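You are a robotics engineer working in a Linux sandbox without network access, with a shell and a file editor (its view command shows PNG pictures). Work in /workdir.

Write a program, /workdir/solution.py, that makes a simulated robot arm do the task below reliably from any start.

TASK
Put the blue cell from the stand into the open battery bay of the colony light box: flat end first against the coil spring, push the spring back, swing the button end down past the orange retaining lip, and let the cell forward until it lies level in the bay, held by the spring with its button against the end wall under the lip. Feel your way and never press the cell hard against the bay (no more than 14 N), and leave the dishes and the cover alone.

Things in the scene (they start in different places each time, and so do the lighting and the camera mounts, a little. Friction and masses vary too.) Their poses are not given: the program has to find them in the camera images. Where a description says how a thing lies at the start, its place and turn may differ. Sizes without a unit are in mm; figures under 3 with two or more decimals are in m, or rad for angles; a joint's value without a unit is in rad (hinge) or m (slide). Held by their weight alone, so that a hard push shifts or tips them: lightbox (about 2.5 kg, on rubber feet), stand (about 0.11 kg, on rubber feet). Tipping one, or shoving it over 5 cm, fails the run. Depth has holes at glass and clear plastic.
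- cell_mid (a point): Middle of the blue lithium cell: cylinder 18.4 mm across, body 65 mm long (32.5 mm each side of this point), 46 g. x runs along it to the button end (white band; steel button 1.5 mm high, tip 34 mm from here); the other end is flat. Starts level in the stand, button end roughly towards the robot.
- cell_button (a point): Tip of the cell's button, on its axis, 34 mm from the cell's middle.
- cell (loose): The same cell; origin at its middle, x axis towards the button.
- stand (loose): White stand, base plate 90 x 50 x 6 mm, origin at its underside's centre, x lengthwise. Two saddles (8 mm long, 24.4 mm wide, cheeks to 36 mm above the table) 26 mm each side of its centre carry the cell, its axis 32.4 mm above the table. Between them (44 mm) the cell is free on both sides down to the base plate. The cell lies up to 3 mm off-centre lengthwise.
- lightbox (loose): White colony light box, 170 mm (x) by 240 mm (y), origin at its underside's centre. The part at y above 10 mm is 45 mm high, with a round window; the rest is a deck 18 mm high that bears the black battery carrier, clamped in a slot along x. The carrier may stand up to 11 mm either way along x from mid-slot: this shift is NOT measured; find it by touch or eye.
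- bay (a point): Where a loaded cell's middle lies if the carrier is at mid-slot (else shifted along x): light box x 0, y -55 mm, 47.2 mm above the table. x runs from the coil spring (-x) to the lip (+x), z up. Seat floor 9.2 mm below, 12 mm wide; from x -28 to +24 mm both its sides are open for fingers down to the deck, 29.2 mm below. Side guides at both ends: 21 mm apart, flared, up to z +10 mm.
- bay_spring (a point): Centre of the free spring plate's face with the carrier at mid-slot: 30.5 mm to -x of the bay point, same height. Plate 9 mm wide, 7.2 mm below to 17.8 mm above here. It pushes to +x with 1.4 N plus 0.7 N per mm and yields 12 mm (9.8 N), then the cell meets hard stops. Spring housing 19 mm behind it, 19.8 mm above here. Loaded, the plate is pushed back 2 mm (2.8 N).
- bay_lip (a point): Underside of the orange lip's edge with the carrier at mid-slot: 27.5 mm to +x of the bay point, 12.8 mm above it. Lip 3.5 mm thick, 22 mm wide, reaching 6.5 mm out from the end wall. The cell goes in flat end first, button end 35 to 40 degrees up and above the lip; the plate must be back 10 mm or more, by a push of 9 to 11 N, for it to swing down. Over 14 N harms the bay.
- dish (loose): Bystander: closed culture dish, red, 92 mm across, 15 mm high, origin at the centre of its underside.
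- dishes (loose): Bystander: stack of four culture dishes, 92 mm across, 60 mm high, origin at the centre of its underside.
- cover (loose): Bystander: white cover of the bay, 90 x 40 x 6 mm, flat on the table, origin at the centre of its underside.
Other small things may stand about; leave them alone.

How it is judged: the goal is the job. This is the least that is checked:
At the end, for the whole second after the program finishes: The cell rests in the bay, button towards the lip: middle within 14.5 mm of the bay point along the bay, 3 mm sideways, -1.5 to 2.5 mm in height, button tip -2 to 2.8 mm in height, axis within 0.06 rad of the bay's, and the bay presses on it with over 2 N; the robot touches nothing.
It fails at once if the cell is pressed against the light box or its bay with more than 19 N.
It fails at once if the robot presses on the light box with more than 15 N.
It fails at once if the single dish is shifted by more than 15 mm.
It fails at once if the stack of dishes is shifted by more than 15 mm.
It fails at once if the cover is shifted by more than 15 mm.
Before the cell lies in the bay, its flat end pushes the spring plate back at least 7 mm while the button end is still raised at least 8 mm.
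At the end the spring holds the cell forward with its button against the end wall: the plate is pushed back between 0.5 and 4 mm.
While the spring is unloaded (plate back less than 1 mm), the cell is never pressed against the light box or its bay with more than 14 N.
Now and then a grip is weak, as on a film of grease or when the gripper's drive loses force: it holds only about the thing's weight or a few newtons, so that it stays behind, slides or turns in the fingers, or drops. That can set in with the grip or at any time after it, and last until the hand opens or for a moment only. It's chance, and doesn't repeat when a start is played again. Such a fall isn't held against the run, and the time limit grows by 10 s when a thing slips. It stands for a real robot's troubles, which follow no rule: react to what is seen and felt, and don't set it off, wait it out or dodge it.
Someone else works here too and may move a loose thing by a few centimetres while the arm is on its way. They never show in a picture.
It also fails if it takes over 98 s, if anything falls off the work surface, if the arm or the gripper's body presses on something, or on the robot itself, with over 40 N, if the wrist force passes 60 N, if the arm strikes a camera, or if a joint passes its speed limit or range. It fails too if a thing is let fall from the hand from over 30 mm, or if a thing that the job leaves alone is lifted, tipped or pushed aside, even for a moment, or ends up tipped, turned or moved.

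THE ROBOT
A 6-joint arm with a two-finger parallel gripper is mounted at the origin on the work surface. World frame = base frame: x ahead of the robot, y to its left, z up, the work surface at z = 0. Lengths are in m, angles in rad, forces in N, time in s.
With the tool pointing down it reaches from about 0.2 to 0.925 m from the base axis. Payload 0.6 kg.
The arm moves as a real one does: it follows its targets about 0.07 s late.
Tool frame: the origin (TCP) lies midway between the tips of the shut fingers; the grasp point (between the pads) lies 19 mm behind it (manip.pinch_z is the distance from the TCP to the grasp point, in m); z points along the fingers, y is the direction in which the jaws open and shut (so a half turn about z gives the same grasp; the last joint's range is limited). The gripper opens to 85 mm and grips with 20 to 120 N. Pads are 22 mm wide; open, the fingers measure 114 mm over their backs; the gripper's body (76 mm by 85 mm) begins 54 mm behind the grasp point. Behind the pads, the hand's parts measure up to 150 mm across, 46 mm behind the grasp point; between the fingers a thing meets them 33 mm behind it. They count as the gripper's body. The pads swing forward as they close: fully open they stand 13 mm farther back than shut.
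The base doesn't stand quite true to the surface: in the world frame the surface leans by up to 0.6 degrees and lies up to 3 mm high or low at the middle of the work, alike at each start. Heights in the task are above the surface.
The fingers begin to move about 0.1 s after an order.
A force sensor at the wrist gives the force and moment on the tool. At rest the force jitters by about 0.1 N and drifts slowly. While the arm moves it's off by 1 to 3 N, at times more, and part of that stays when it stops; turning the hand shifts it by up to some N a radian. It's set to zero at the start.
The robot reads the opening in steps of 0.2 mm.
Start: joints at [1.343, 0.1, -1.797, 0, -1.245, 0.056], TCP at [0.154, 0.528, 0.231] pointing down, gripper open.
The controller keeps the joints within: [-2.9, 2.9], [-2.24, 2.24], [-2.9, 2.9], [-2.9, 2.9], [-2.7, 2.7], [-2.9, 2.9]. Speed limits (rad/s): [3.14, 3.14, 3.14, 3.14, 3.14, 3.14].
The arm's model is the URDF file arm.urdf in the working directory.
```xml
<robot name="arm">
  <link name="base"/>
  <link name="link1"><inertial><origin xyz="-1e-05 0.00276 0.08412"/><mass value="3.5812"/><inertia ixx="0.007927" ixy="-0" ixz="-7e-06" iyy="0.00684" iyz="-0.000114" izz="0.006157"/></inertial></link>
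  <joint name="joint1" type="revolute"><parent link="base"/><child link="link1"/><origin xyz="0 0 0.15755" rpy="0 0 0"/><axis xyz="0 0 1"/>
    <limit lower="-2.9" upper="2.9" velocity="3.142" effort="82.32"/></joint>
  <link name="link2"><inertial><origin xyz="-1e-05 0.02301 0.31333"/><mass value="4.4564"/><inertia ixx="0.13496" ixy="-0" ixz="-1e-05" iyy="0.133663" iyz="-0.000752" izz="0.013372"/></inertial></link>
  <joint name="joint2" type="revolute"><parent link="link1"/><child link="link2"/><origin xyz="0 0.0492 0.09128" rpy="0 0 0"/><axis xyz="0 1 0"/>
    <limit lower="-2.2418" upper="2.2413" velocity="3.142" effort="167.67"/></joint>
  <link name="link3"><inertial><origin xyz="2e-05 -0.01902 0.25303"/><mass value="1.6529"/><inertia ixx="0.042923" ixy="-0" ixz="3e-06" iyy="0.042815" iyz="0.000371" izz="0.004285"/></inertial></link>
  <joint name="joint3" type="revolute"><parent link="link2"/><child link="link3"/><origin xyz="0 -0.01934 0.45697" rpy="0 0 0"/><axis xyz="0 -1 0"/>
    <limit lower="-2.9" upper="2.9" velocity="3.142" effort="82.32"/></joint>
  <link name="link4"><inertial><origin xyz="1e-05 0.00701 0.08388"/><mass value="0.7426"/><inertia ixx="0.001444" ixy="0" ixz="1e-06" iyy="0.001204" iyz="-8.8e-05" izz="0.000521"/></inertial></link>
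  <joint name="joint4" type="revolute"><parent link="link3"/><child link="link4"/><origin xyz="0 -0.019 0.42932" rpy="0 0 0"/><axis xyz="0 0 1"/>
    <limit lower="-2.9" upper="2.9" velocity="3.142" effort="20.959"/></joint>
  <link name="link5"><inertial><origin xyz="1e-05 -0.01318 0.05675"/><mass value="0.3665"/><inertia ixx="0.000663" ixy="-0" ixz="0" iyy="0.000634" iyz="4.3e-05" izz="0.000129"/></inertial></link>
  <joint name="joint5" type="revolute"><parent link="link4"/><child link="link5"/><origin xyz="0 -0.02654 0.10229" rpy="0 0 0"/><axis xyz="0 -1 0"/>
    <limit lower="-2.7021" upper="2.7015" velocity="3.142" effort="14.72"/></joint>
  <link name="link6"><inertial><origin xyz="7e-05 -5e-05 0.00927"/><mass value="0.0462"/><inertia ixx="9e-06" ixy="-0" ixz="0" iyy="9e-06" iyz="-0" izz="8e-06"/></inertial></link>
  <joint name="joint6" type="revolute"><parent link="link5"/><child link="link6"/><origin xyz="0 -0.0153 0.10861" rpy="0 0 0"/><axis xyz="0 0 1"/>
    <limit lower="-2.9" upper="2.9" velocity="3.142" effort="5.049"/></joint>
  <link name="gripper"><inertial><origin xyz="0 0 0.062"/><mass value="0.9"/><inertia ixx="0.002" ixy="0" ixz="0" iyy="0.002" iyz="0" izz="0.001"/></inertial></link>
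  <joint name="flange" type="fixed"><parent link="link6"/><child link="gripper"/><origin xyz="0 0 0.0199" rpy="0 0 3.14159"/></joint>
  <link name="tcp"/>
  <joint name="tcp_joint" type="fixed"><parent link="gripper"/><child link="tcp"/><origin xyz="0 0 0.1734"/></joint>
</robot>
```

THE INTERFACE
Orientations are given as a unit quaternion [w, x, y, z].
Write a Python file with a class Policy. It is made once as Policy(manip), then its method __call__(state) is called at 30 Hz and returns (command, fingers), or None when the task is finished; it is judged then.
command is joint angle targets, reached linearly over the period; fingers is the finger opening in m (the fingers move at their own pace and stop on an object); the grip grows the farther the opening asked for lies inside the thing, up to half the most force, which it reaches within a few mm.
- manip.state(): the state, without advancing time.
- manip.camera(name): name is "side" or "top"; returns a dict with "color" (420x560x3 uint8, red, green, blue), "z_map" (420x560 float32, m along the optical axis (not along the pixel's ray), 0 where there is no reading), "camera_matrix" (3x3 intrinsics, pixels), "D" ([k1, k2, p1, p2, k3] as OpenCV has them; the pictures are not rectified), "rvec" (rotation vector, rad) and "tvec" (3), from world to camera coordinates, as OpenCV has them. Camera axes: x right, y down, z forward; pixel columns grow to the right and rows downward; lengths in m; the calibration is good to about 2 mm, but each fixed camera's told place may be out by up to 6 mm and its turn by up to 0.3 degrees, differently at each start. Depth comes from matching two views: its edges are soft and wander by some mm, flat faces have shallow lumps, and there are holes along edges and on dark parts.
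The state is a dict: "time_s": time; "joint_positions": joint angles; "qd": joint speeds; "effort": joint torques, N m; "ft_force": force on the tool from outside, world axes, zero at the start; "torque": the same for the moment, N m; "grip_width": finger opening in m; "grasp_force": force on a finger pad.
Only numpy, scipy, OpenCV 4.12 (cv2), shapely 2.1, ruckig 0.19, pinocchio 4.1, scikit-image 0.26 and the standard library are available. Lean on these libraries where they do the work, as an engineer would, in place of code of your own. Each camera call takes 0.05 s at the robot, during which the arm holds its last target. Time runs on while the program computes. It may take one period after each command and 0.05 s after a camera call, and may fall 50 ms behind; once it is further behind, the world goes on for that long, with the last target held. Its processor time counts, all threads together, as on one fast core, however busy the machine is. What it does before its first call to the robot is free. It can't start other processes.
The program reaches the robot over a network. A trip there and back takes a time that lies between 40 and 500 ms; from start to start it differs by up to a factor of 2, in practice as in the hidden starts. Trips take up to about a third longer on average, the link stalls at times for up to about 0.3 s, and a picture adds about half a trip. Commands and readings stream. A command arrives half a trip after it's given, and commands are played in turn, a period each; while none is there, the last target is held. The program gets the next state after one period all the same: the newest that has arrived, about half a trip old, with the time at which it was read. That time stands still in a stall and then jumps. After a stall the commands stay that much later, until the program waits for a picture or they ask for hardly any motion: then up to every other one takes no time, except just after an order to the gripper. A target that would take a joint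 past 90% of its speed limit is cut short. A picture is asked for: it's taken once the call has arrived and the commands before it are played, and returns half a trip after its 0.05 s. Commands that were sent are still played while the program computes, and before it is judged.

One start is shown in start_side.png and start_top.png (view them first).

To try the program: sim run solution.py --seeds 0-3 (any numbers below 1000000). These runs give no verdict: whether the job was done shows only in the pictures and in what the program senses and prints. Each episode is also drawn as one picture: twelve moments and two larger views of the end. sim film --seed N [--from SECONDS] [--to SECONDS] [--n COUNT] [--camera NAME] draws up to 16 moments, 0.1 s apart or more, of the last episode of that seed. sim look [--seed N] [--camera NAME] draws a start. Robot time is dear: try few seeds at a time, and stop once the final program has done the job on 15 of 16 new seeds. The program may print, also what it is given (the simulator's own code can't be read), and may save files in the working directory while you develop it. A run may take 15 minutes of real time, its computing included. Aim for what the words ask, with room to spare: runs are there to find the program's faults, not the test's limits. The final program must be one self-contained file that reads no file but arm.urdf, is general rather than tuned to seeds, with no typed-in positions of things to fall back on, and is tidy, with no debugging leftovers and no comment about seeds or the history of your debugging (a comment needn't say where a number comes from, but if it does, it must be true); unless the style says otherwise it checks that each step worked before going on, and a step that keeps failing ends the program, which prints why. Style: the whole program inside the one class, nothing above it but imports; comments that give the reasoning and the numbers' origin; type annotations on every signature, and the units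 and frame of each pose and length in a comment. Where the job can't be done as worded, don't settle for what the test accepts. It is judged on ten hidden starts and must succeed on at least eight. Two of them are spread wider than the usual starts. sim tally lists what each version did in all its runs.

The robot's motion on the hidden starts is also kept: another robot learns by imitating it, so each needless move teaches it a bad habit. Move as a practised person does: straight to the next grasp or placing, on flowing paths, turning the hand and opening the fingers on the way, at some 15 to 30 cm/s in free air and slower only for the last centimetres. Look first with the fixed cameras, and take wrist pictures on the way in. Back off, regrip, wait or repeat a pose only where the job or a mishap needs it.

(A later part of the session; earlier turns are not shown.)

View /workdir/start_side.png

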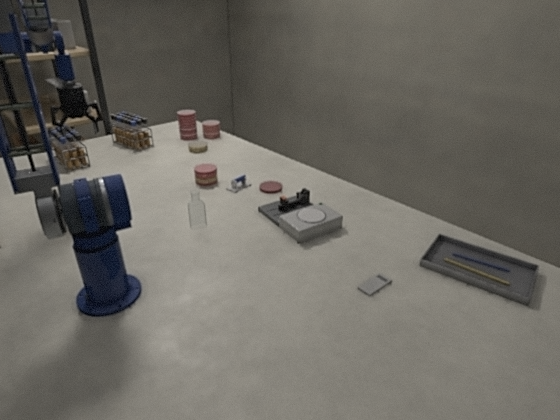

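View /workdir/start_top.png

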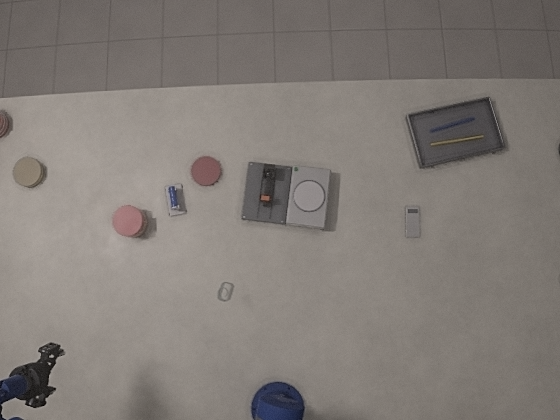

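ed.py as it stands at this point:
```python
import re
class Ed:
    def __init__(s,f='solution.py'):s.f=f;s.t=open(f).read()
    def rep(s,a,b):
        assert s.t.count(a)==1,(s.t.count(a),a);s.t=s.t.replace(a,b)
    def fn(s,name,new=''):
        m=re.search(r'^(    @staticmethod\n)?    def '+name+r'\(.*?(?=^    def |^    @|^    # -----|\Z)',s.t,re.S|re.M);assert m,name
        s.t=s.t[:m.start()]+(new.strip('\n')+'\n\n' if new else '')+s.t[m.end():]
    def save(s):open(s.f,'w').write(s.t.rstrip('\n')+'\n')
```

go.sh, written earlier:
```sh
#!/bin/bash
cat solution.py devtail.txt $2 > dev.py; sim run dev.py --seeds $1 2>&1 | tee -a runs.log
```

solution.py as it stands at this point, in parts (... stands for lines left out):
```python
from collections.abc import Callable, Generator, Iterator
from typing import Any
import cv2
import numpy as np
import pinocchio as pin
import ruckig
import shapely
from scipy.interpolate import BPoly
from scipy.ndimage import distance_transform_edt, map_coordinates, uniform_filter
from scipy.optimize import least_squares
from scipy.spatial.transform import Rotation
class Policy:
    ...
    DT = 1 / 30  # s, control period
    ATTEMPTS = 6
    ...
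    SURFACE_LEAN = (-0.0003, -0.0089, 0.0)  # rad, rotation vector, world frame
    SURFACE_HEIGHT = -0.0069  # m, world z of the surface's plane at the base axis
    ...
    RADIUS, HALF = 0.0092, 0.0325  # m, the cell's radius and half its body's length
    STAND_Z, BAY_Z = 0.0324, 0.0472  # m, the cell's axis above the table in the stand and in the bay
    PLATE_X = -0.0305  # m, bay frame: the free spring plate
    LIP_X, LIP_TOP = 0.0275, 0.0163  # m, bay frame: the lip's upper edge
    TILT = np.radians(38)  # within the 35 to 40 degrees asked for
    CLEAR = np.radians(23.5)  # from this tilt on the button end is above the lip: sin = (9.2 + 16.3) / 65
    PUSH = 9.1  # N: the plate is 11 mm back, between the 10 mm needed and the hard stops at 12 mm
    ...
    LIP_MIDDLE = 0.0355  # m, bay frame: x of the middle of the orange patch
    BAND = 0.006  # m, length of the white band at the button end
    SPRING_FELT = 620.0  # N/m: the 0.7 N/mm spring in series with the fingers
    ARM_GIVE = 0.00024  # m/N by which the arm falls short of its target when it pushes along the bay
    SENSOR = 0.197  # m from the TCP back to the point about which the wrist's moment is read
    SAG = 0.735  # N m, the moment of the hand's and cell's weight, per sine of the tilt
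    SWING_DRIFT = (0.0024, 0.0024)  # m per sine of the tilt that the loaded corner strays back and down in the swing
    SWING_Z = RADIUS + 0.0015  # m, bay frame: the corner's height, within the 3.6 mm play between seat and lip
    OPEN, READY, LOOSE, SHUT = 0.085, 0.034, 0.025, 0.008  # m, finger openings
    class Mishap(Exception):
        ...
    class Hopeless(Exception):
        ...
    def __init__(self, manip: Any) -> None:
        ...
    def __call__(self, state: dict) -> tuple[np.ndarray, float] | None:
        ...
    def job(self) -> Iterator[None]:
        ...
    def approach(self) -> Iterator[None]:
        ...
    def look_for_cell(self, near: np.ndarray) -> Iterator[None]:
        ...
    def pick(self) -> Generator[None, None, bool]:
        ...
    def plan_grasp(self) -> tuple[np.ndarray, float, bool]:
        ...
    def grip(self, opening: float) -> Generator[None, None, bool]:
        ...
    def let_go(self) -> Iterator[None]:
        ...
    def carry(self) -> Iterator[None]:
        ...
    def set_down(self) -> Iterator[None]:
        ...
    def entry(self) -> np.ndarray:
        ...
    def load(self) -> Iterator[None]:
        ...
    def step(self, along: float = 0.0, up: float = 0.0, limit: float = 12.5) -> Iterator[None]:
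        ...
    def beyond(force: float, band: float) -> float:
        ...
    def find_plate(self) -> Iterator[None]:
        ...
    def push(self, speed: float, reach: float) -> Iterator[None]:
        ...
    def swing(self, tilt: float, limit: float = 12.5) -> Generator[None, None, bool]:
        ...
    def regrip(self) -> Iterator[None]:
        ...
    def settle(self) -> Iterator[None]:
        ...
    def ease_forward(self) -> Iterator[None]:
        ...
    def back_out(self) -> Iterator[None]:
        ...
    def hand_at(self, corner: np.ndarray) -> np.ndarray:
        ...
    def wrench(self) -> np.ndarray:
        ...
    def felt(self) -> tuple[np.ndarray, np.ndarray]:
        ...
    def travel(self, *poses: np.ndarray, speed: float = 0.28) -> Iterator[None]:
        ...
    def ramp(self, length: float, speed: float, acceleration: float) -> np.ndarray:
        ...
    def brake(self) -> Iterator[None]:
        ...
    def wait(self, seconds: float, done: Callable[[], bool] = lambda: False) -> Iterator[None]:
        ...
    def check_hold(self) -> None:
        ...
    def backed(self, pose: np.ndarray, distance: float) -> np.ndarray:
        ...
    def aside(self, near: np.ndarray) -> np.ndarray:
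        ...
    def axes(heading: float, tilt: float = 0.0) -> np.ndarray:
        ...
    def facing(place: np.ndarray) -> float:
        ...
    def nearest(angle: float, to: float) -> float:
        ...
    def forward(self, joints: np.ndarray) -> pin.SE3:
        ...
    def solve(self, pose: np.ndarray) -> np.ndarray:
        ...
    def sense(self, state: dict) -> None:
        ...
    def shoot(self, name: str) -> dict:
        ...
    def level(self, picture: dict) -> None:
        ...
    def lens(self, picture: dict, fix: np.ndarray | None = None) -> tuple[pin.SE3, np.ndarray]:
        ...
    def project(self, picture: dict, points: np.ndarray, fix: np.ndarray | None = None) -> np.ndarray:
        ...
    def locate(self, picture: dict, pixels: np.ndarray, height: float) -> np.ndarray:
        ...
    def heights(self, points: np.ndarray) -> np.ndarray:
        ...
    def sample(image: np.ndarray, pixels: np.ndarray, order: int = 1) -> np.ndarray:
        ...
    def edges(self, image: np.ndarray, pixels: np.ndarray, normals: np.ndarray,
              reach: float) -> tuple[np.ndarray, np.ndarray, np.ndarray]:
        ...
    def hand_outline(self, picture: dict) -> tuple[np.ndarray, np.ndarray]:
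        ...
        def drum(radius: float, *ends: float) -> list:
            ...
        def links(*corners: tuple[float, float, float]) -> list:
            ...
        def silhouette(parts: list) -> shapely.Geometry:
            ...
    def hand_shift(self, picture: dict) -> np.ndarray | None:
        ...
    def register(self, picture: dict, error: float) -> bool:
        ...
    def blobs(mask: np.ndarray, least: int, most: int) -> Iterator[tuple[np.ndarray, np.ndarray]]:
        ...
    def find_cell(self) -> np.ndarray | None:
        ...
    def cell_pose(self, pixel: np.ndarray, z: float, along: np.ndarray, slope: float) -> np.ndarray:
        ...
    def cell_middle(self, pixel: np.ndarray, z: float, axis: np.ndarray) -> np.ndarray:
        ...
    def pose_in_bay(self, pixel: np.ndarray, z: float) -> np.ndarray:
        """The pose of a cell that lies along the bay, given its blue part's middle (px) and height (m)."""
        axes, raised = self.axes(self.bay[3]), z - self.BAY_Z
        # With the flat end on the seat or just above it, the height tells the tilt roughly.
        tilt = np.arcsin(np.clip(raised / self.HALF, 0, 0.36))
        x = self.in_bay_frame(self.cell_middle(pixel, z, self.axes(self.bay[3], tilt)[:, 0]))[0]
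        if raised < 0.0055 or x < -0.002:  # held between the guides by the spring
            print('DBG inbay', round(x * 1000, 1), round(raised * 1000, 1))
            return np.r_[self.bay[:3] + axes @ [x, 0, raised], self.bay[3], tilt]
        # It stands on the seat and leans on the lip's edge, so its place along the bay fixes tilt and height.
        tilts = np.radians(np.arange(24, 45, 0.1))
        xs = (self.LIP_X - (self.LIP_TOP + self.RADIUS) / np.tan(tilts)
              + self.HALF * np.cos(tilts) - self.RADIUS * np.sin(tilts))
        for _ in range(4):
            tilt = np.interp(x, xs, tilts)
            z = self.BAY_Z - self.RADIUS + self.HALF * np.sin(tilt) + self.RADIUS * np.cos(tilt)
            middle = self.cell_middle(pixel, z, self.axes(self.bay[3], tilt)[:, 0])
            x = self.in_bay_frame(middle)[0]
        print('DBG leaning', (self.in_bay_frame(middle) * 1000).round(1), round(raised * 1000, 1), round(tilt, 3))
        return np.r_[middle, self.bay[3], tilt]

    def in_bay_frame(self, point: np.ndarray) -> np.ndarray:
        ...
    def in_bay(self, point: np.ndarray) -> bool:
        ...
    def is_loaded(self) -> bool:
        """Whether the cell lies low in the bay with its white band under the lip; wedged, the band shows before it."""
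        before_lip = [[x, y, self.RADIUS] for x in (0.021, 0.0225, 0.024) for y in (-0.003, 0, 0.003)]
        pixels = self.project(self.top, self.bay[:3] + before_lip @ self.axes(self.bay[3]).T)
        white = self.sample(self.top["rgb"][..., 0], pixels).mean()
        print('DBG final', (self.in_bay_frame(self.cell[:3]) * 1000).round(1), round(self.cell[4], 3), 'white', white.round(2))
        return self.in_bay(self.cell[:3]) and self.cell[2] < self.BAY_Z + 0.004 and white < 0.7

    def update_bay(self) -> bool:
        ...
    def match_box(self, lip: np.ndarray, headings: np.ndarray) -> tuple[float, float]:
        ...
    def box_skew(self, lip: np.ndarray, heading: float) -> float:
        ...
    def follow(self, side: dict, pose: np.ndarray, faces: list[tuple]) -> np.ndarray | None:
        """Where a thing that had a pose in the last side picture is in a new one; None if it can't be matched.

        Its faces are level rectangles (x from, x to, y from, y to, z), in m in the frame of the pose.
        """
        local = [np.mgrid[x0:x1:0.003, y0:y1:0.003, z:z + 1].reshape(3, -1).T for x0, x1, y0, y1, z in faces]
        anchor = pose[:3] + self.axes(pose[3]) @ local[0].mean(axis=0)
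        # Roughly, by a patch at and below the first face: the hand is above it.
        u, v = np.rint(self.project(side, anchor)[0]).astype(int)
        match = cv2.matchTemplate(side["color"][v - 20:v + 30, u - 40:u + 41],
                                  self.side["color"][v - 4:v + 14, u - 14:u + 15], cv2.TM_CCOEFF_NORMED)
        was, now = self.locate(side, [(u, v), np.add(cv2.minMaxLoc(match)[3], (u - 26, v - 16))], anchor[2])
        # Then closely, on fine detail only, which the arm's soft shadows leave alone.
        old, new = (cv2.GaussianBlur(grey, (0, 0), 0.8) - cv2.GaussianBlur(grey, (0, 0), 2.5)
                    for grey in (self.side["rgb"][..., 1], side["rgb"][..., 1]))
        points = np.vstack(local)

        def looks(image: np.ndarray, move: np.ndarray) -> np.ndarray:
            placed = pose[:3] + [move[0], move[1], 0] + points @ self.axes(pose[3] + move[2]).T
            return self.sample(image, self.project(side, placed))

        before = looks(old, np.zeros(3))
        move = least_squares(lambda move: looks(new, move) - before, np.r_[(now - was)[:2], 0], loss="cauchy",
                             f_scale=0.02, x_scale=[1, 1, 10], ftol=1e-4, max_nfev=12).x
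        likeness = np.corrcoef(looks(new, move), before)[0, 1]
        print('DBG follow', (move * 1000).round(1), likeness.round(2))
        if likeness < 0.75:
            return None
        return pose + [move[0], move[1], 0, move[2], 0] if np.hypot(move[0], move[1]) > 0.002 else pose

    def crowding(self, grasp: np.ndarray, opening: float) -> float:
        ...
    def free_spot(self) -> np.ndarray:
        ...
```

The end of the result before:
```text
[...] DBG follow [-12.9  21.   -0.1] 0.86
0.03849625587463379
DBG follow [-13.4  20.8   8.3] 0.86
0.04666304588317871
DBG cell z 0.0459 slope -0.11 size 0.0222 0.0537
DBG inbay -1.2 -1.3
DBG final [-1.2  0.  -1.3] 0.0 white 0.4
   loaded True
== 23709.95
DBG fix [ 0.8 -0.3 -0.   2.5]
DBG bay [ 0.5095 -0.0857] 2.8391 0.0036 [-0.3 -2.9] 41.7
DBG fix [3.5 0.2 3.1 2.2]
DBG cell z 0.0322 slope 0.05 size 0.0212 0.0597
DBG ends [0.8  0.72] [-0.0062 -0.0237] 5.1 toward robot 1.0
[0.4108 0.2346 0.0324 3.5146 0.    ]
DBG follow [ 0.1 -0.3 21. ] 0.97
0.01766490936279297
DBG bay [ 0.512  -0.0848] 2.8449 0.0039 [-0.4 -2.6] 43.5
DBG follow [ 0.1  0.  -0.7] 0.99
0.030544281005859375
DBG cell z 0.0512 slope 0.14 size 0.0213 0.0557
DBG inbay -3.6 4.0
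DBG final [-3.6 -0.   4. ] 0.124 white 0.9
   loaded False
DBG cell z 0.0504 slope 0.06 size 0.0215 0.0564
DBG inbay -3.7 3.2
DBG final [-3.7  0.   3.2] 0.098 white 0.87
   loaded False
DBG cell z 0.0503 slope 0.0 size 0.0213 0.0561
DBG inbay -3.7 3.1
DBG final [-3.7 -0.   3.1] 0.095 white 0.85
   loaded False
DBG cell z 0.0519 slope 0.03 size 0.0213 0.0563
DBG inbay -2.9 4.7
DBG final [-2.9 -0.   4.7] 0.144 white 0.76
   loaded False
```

```bash
cd /workdir; cat > p2.py <<'E'
from ed import Ed
e=Ed()
e.rep('''        return pose + [move[0], move[1], 0, move[2], 0] if np.hypot(move[0], move[1]) > 0.002 else pose''','''        # What is within the match's own scatter counts as no change.
        shifted, turned = np.hypot(move[0], move[1]) > 0.002, abs(move[2]) > 0.03
        return pose + shifted * np.array([move[0], move[1], 0, turned * move[2], 0])''')
e.rep('white < 0.7','white < 0.62')
e.rep('x < -0.002:','x < -0.001:')
e.save()
E
python3 p2.py; sed -i "s/^cat solution.py devtail.txt \$2 > dev.py; sim run dev.py --seeds \$1 2>&1 | tee -a runs.log/& | grep -v -e 'DBG reg' -e 'DBG ends' -e 'printed:' -e drawn/" go.sh; ./go.sh 1-4
```

```text
seed 1: ran (21.96 s, 0.19 s of it while the program computed)
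  peaks (forces smoothed over 0.04 s; joint_speed as a share of its limit): {'wrist_N': 10.22, 'joint_speed': 0.27}
    ID 24300.71
    DBG fix [  4.1 -10.7  -0.    2.6]
    DBG bay [ 0.6265 -0.0375] 3.4561 0.0042 [-2.  -0.8] 42.8
    DBG cell z 0.0318 slope -0.07 size 0.0202 0.0575
    DBG fix [  3.4 -10.6  -0.5   2.8]
    DBG cell z 0.0318 slope -0.07 size 0.0202 0.0574
    DBG follow [  0.3   0.7 -22.7] 0.99
    DBG bay [ 0.626  -0.0374] 3.4554 0.004 [-1.8 -0.2] 41.3
    DBG follow [-0.3  0.1  2.2] 0.93
    DBG plate 1.4 [ 0.21 -0.49  0.01  0.  ] 13
    DBG pushed [-4.040e+01  2.000e-01  1.080e+01  6.684e+02] [8.65 0.97 2.85] [-43.2   0.   10.7 663.2]
    DBG swung [-38.5  -0.    9.4  12.5] [ 9.03  2.06 -2.03] [-41.9   0.9  12.6   0. ]
    DBG wall [-29.5   1.1  10.5  -1.6] [ 0.96 -1.05 -1.33] [-28.5   0.9  10.2   0. ] 9.0
    DBG floor [-29.4   1.1  10.3  -2.1] [-1.52 -0.97  4.75] [-28.5   0.9   8.8   0. ]
    DBG cell z 0.0471 slope -0.08 size 0.0211 0.0525
    DBG inbay -1.8 -0.1
    DBG final [-1.8 -0.  -0.1] 0.0 white 0.42
    The cell lies in the bay.
seed 2: ran (21.98 s, 0.21 s of it while the program computed)
  peaks (forces smoothed over 0.04 s; joint_speed as a share of its limit): {'wrist_N': 10.25, 'joint_speed': 0.24}; upsets: ['lightbox was moved 19 mm at 6.3 s']
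    ID 24300.66
    DBG fix [-6.3 -4.3  0.4  2.5]
    DBG bay [ 0.5633 -0.0336] 2.8523 0.0041 [-1.  -0.1] 37.4
    DBG cell z 0.0322 slope -0.05 size 0.0202 0.0568
    DBG fix [-7.5 -1.9  1.6  3.7]
    DBG cell z 0.0322 slope -0.05 size 0.0202 0.0567
    DBG follow [ 0.2 -0.1 -4.4] 1.0
    DBG bay [ 0.5622 -0.031 ] 2.8554 0.004 [-1.1 -0.1] 37.6
    DBG follow [16.4 -8.8  2.2] 0.84
    DBG plate 1.8 [ 0.36  0.48 -0.45  0.01] 14
    DBG pushed [-4.040e+01 -1.000e-01  1.070e+01  6.688e+02] [8.86 0.22 2.97] [-43.    0.   10.7 663.2]
    DBG swung [-38.7  -0.1  10.2  12.1] [ 9.22 -2.07 -0.12] [-41.8  -0.6  12.8   0. ]
    DBG wall [-29.5  -0.7  10.4  -1.1] [ 1.04  2.31 -1.74] [-28.7  -0.8  10.2   0. ] 9.2
    DBG floor [-29.4  -0.9   9.5  -1.7] [-0.77  0.28  4.79] [-28.7  -0.4   8.5   0. ]
    DBG cell z 0.0473 slope -0.03 size 0.0208 0.0532
    DBG inbay -1.9 0.1
    DBG final [-1.9 -0.   0.1] 0.002 white 0.34
    The cell lies in the bay.
seed 3: ran (27.48 s, 0.43 s of it while the program computed)
  peaks (forces smoothed over 0.04 s; joint_speed as a share of its limit): {'wrist_N': 10.24, 'joint_speed': 0.25}; upsets: ['lightbox was moved 25 mm at 11.7 s']
    ID 24301.15
    DBG fix [-1.1  3.7 -0.   2.5]
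    DBG bay [ 0.545  -0.1479] 3.1996 0.0044 [-1.4 -0.2] 40.8
    DBG cell z 0.0331 slope 0.02 size 0.0212 0.0596
    DBG fix [-0.9  4.7  1.   2.8]
    DBG cell z 0.0331 slope 0.02 size 0.0212 0.0596
    DBG follow [-0.6 -0.2  3.2] 1.0
    DBG bay [ 0.5453 -0.1467] 3.2008 0.0044 [-1.4 -0.2] 40.9
    At 6.1 s the cell slipped out of the fingers.
    DBG cell z 0.0329 slope -0.06 size 0.021 0.0589
    DBG bay [ 0.5453 -0.1467] 3.1999 0.0044 [-1.5 -0.3] 40.6
    DBG final [  -7.2 -315.7  -14.8] 0.0 white 0.32
    DBG follow [-13.2  21.2   5.8] 0.84
    DBG plate 1.2 [ 0.27  0.31 -1.1   0.  ] 12
    DBG pushed [-3.800e+01  4.000e-01  1.080e+01  6.693e+02] [8.81 0.33 2.57] [-41.    0.   10.7 663.2]
    DBG swung [-36.4   0.3  10.3  14.8] [ 9.06  1.8  -0.11] [-39.7   0.8  12.8   0. ]
    DBG wall [-29.4   0.9  10.7  -1.9] [ 1.2  -0.82  1.05] [-28.3   0.7  10.2   0. ] 6.9
    DBG floor [-29.3   0.9  10.4  -2.6] [-2.96 -0.76  4.54] [-28.3   0.7   9.    0. ]
    DBG cell z 0.0466 slope -0.15 size 0.0218 0.0537
    DBG inbay -1.1 -0.6
    DBG final [-1.1  0.  -0.6] 0.0 white 0.4
    The cell lies in the bay.
seed 4: ran (23.27 s, 0.2 s of it while the program computed)
  peaks (forces smoothed over 0.04 s; joint_speed as a share of its limit): {'wrist_N': 10.08, 'joint_speed': 0.24}
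    ID 24300.68
    DBG fix [ 0.8 -0.3 -0.   2.5]
    DBG bay [ 0.5095 -0.0857] 2.8391 0.0036 [-0.3 -2.9] 41.7
    DBG cell z 0.0322 slope 0.05 size 0.0211 0.0597
    DBG fix [3.4 0.1 3.  2.2]
    DBG cell z 0.0322 slope 0.05 size 0.0212 0.0597
    DBG follow [-0.1 -0.3 22.4] 0.96
    DBG bay [ 0.5119 -0.0849] 2.8449 0.0039 [-0.4 -2.6] 43.6
    DBG follow [ 0.   0.  -0.2] 0.99
    DBG plate -1.6 [-0.49 -1.07 -0.3   0.  ] 13
    DBG pushed [-4.32e+01 -1.00e-01  1.06e+01  6.69e+02] [ 8.76 -1.11  2.29] [-46.   -0.   10.7 663.2]
    DBG swung [-41.4  -0.2  10.1  15.8] [ 9.1  -1.93 -1.11] [-44.7  -0.9  12.6   0. ]
    DBG wall [-32.1  -1.   10.4  -1.2] [ 1.16  1.97 -1.69] [-31.2  -1.   10.2   0. ] 9.2
    DBG floor [-32.   -1.2   9.8  -1.9] [-1.1   0.9   4.71] [-31.2  -0.7   8.7   0. ]
    DBG cell z 0.0476 slope 0.04 size 0.0213 0.0527
    DBG inbay -2.4 0.4
    DBG final [-2.4  0.   0.4] 0.013 white 0.27
    The cell lies in the bay.
4 run
```

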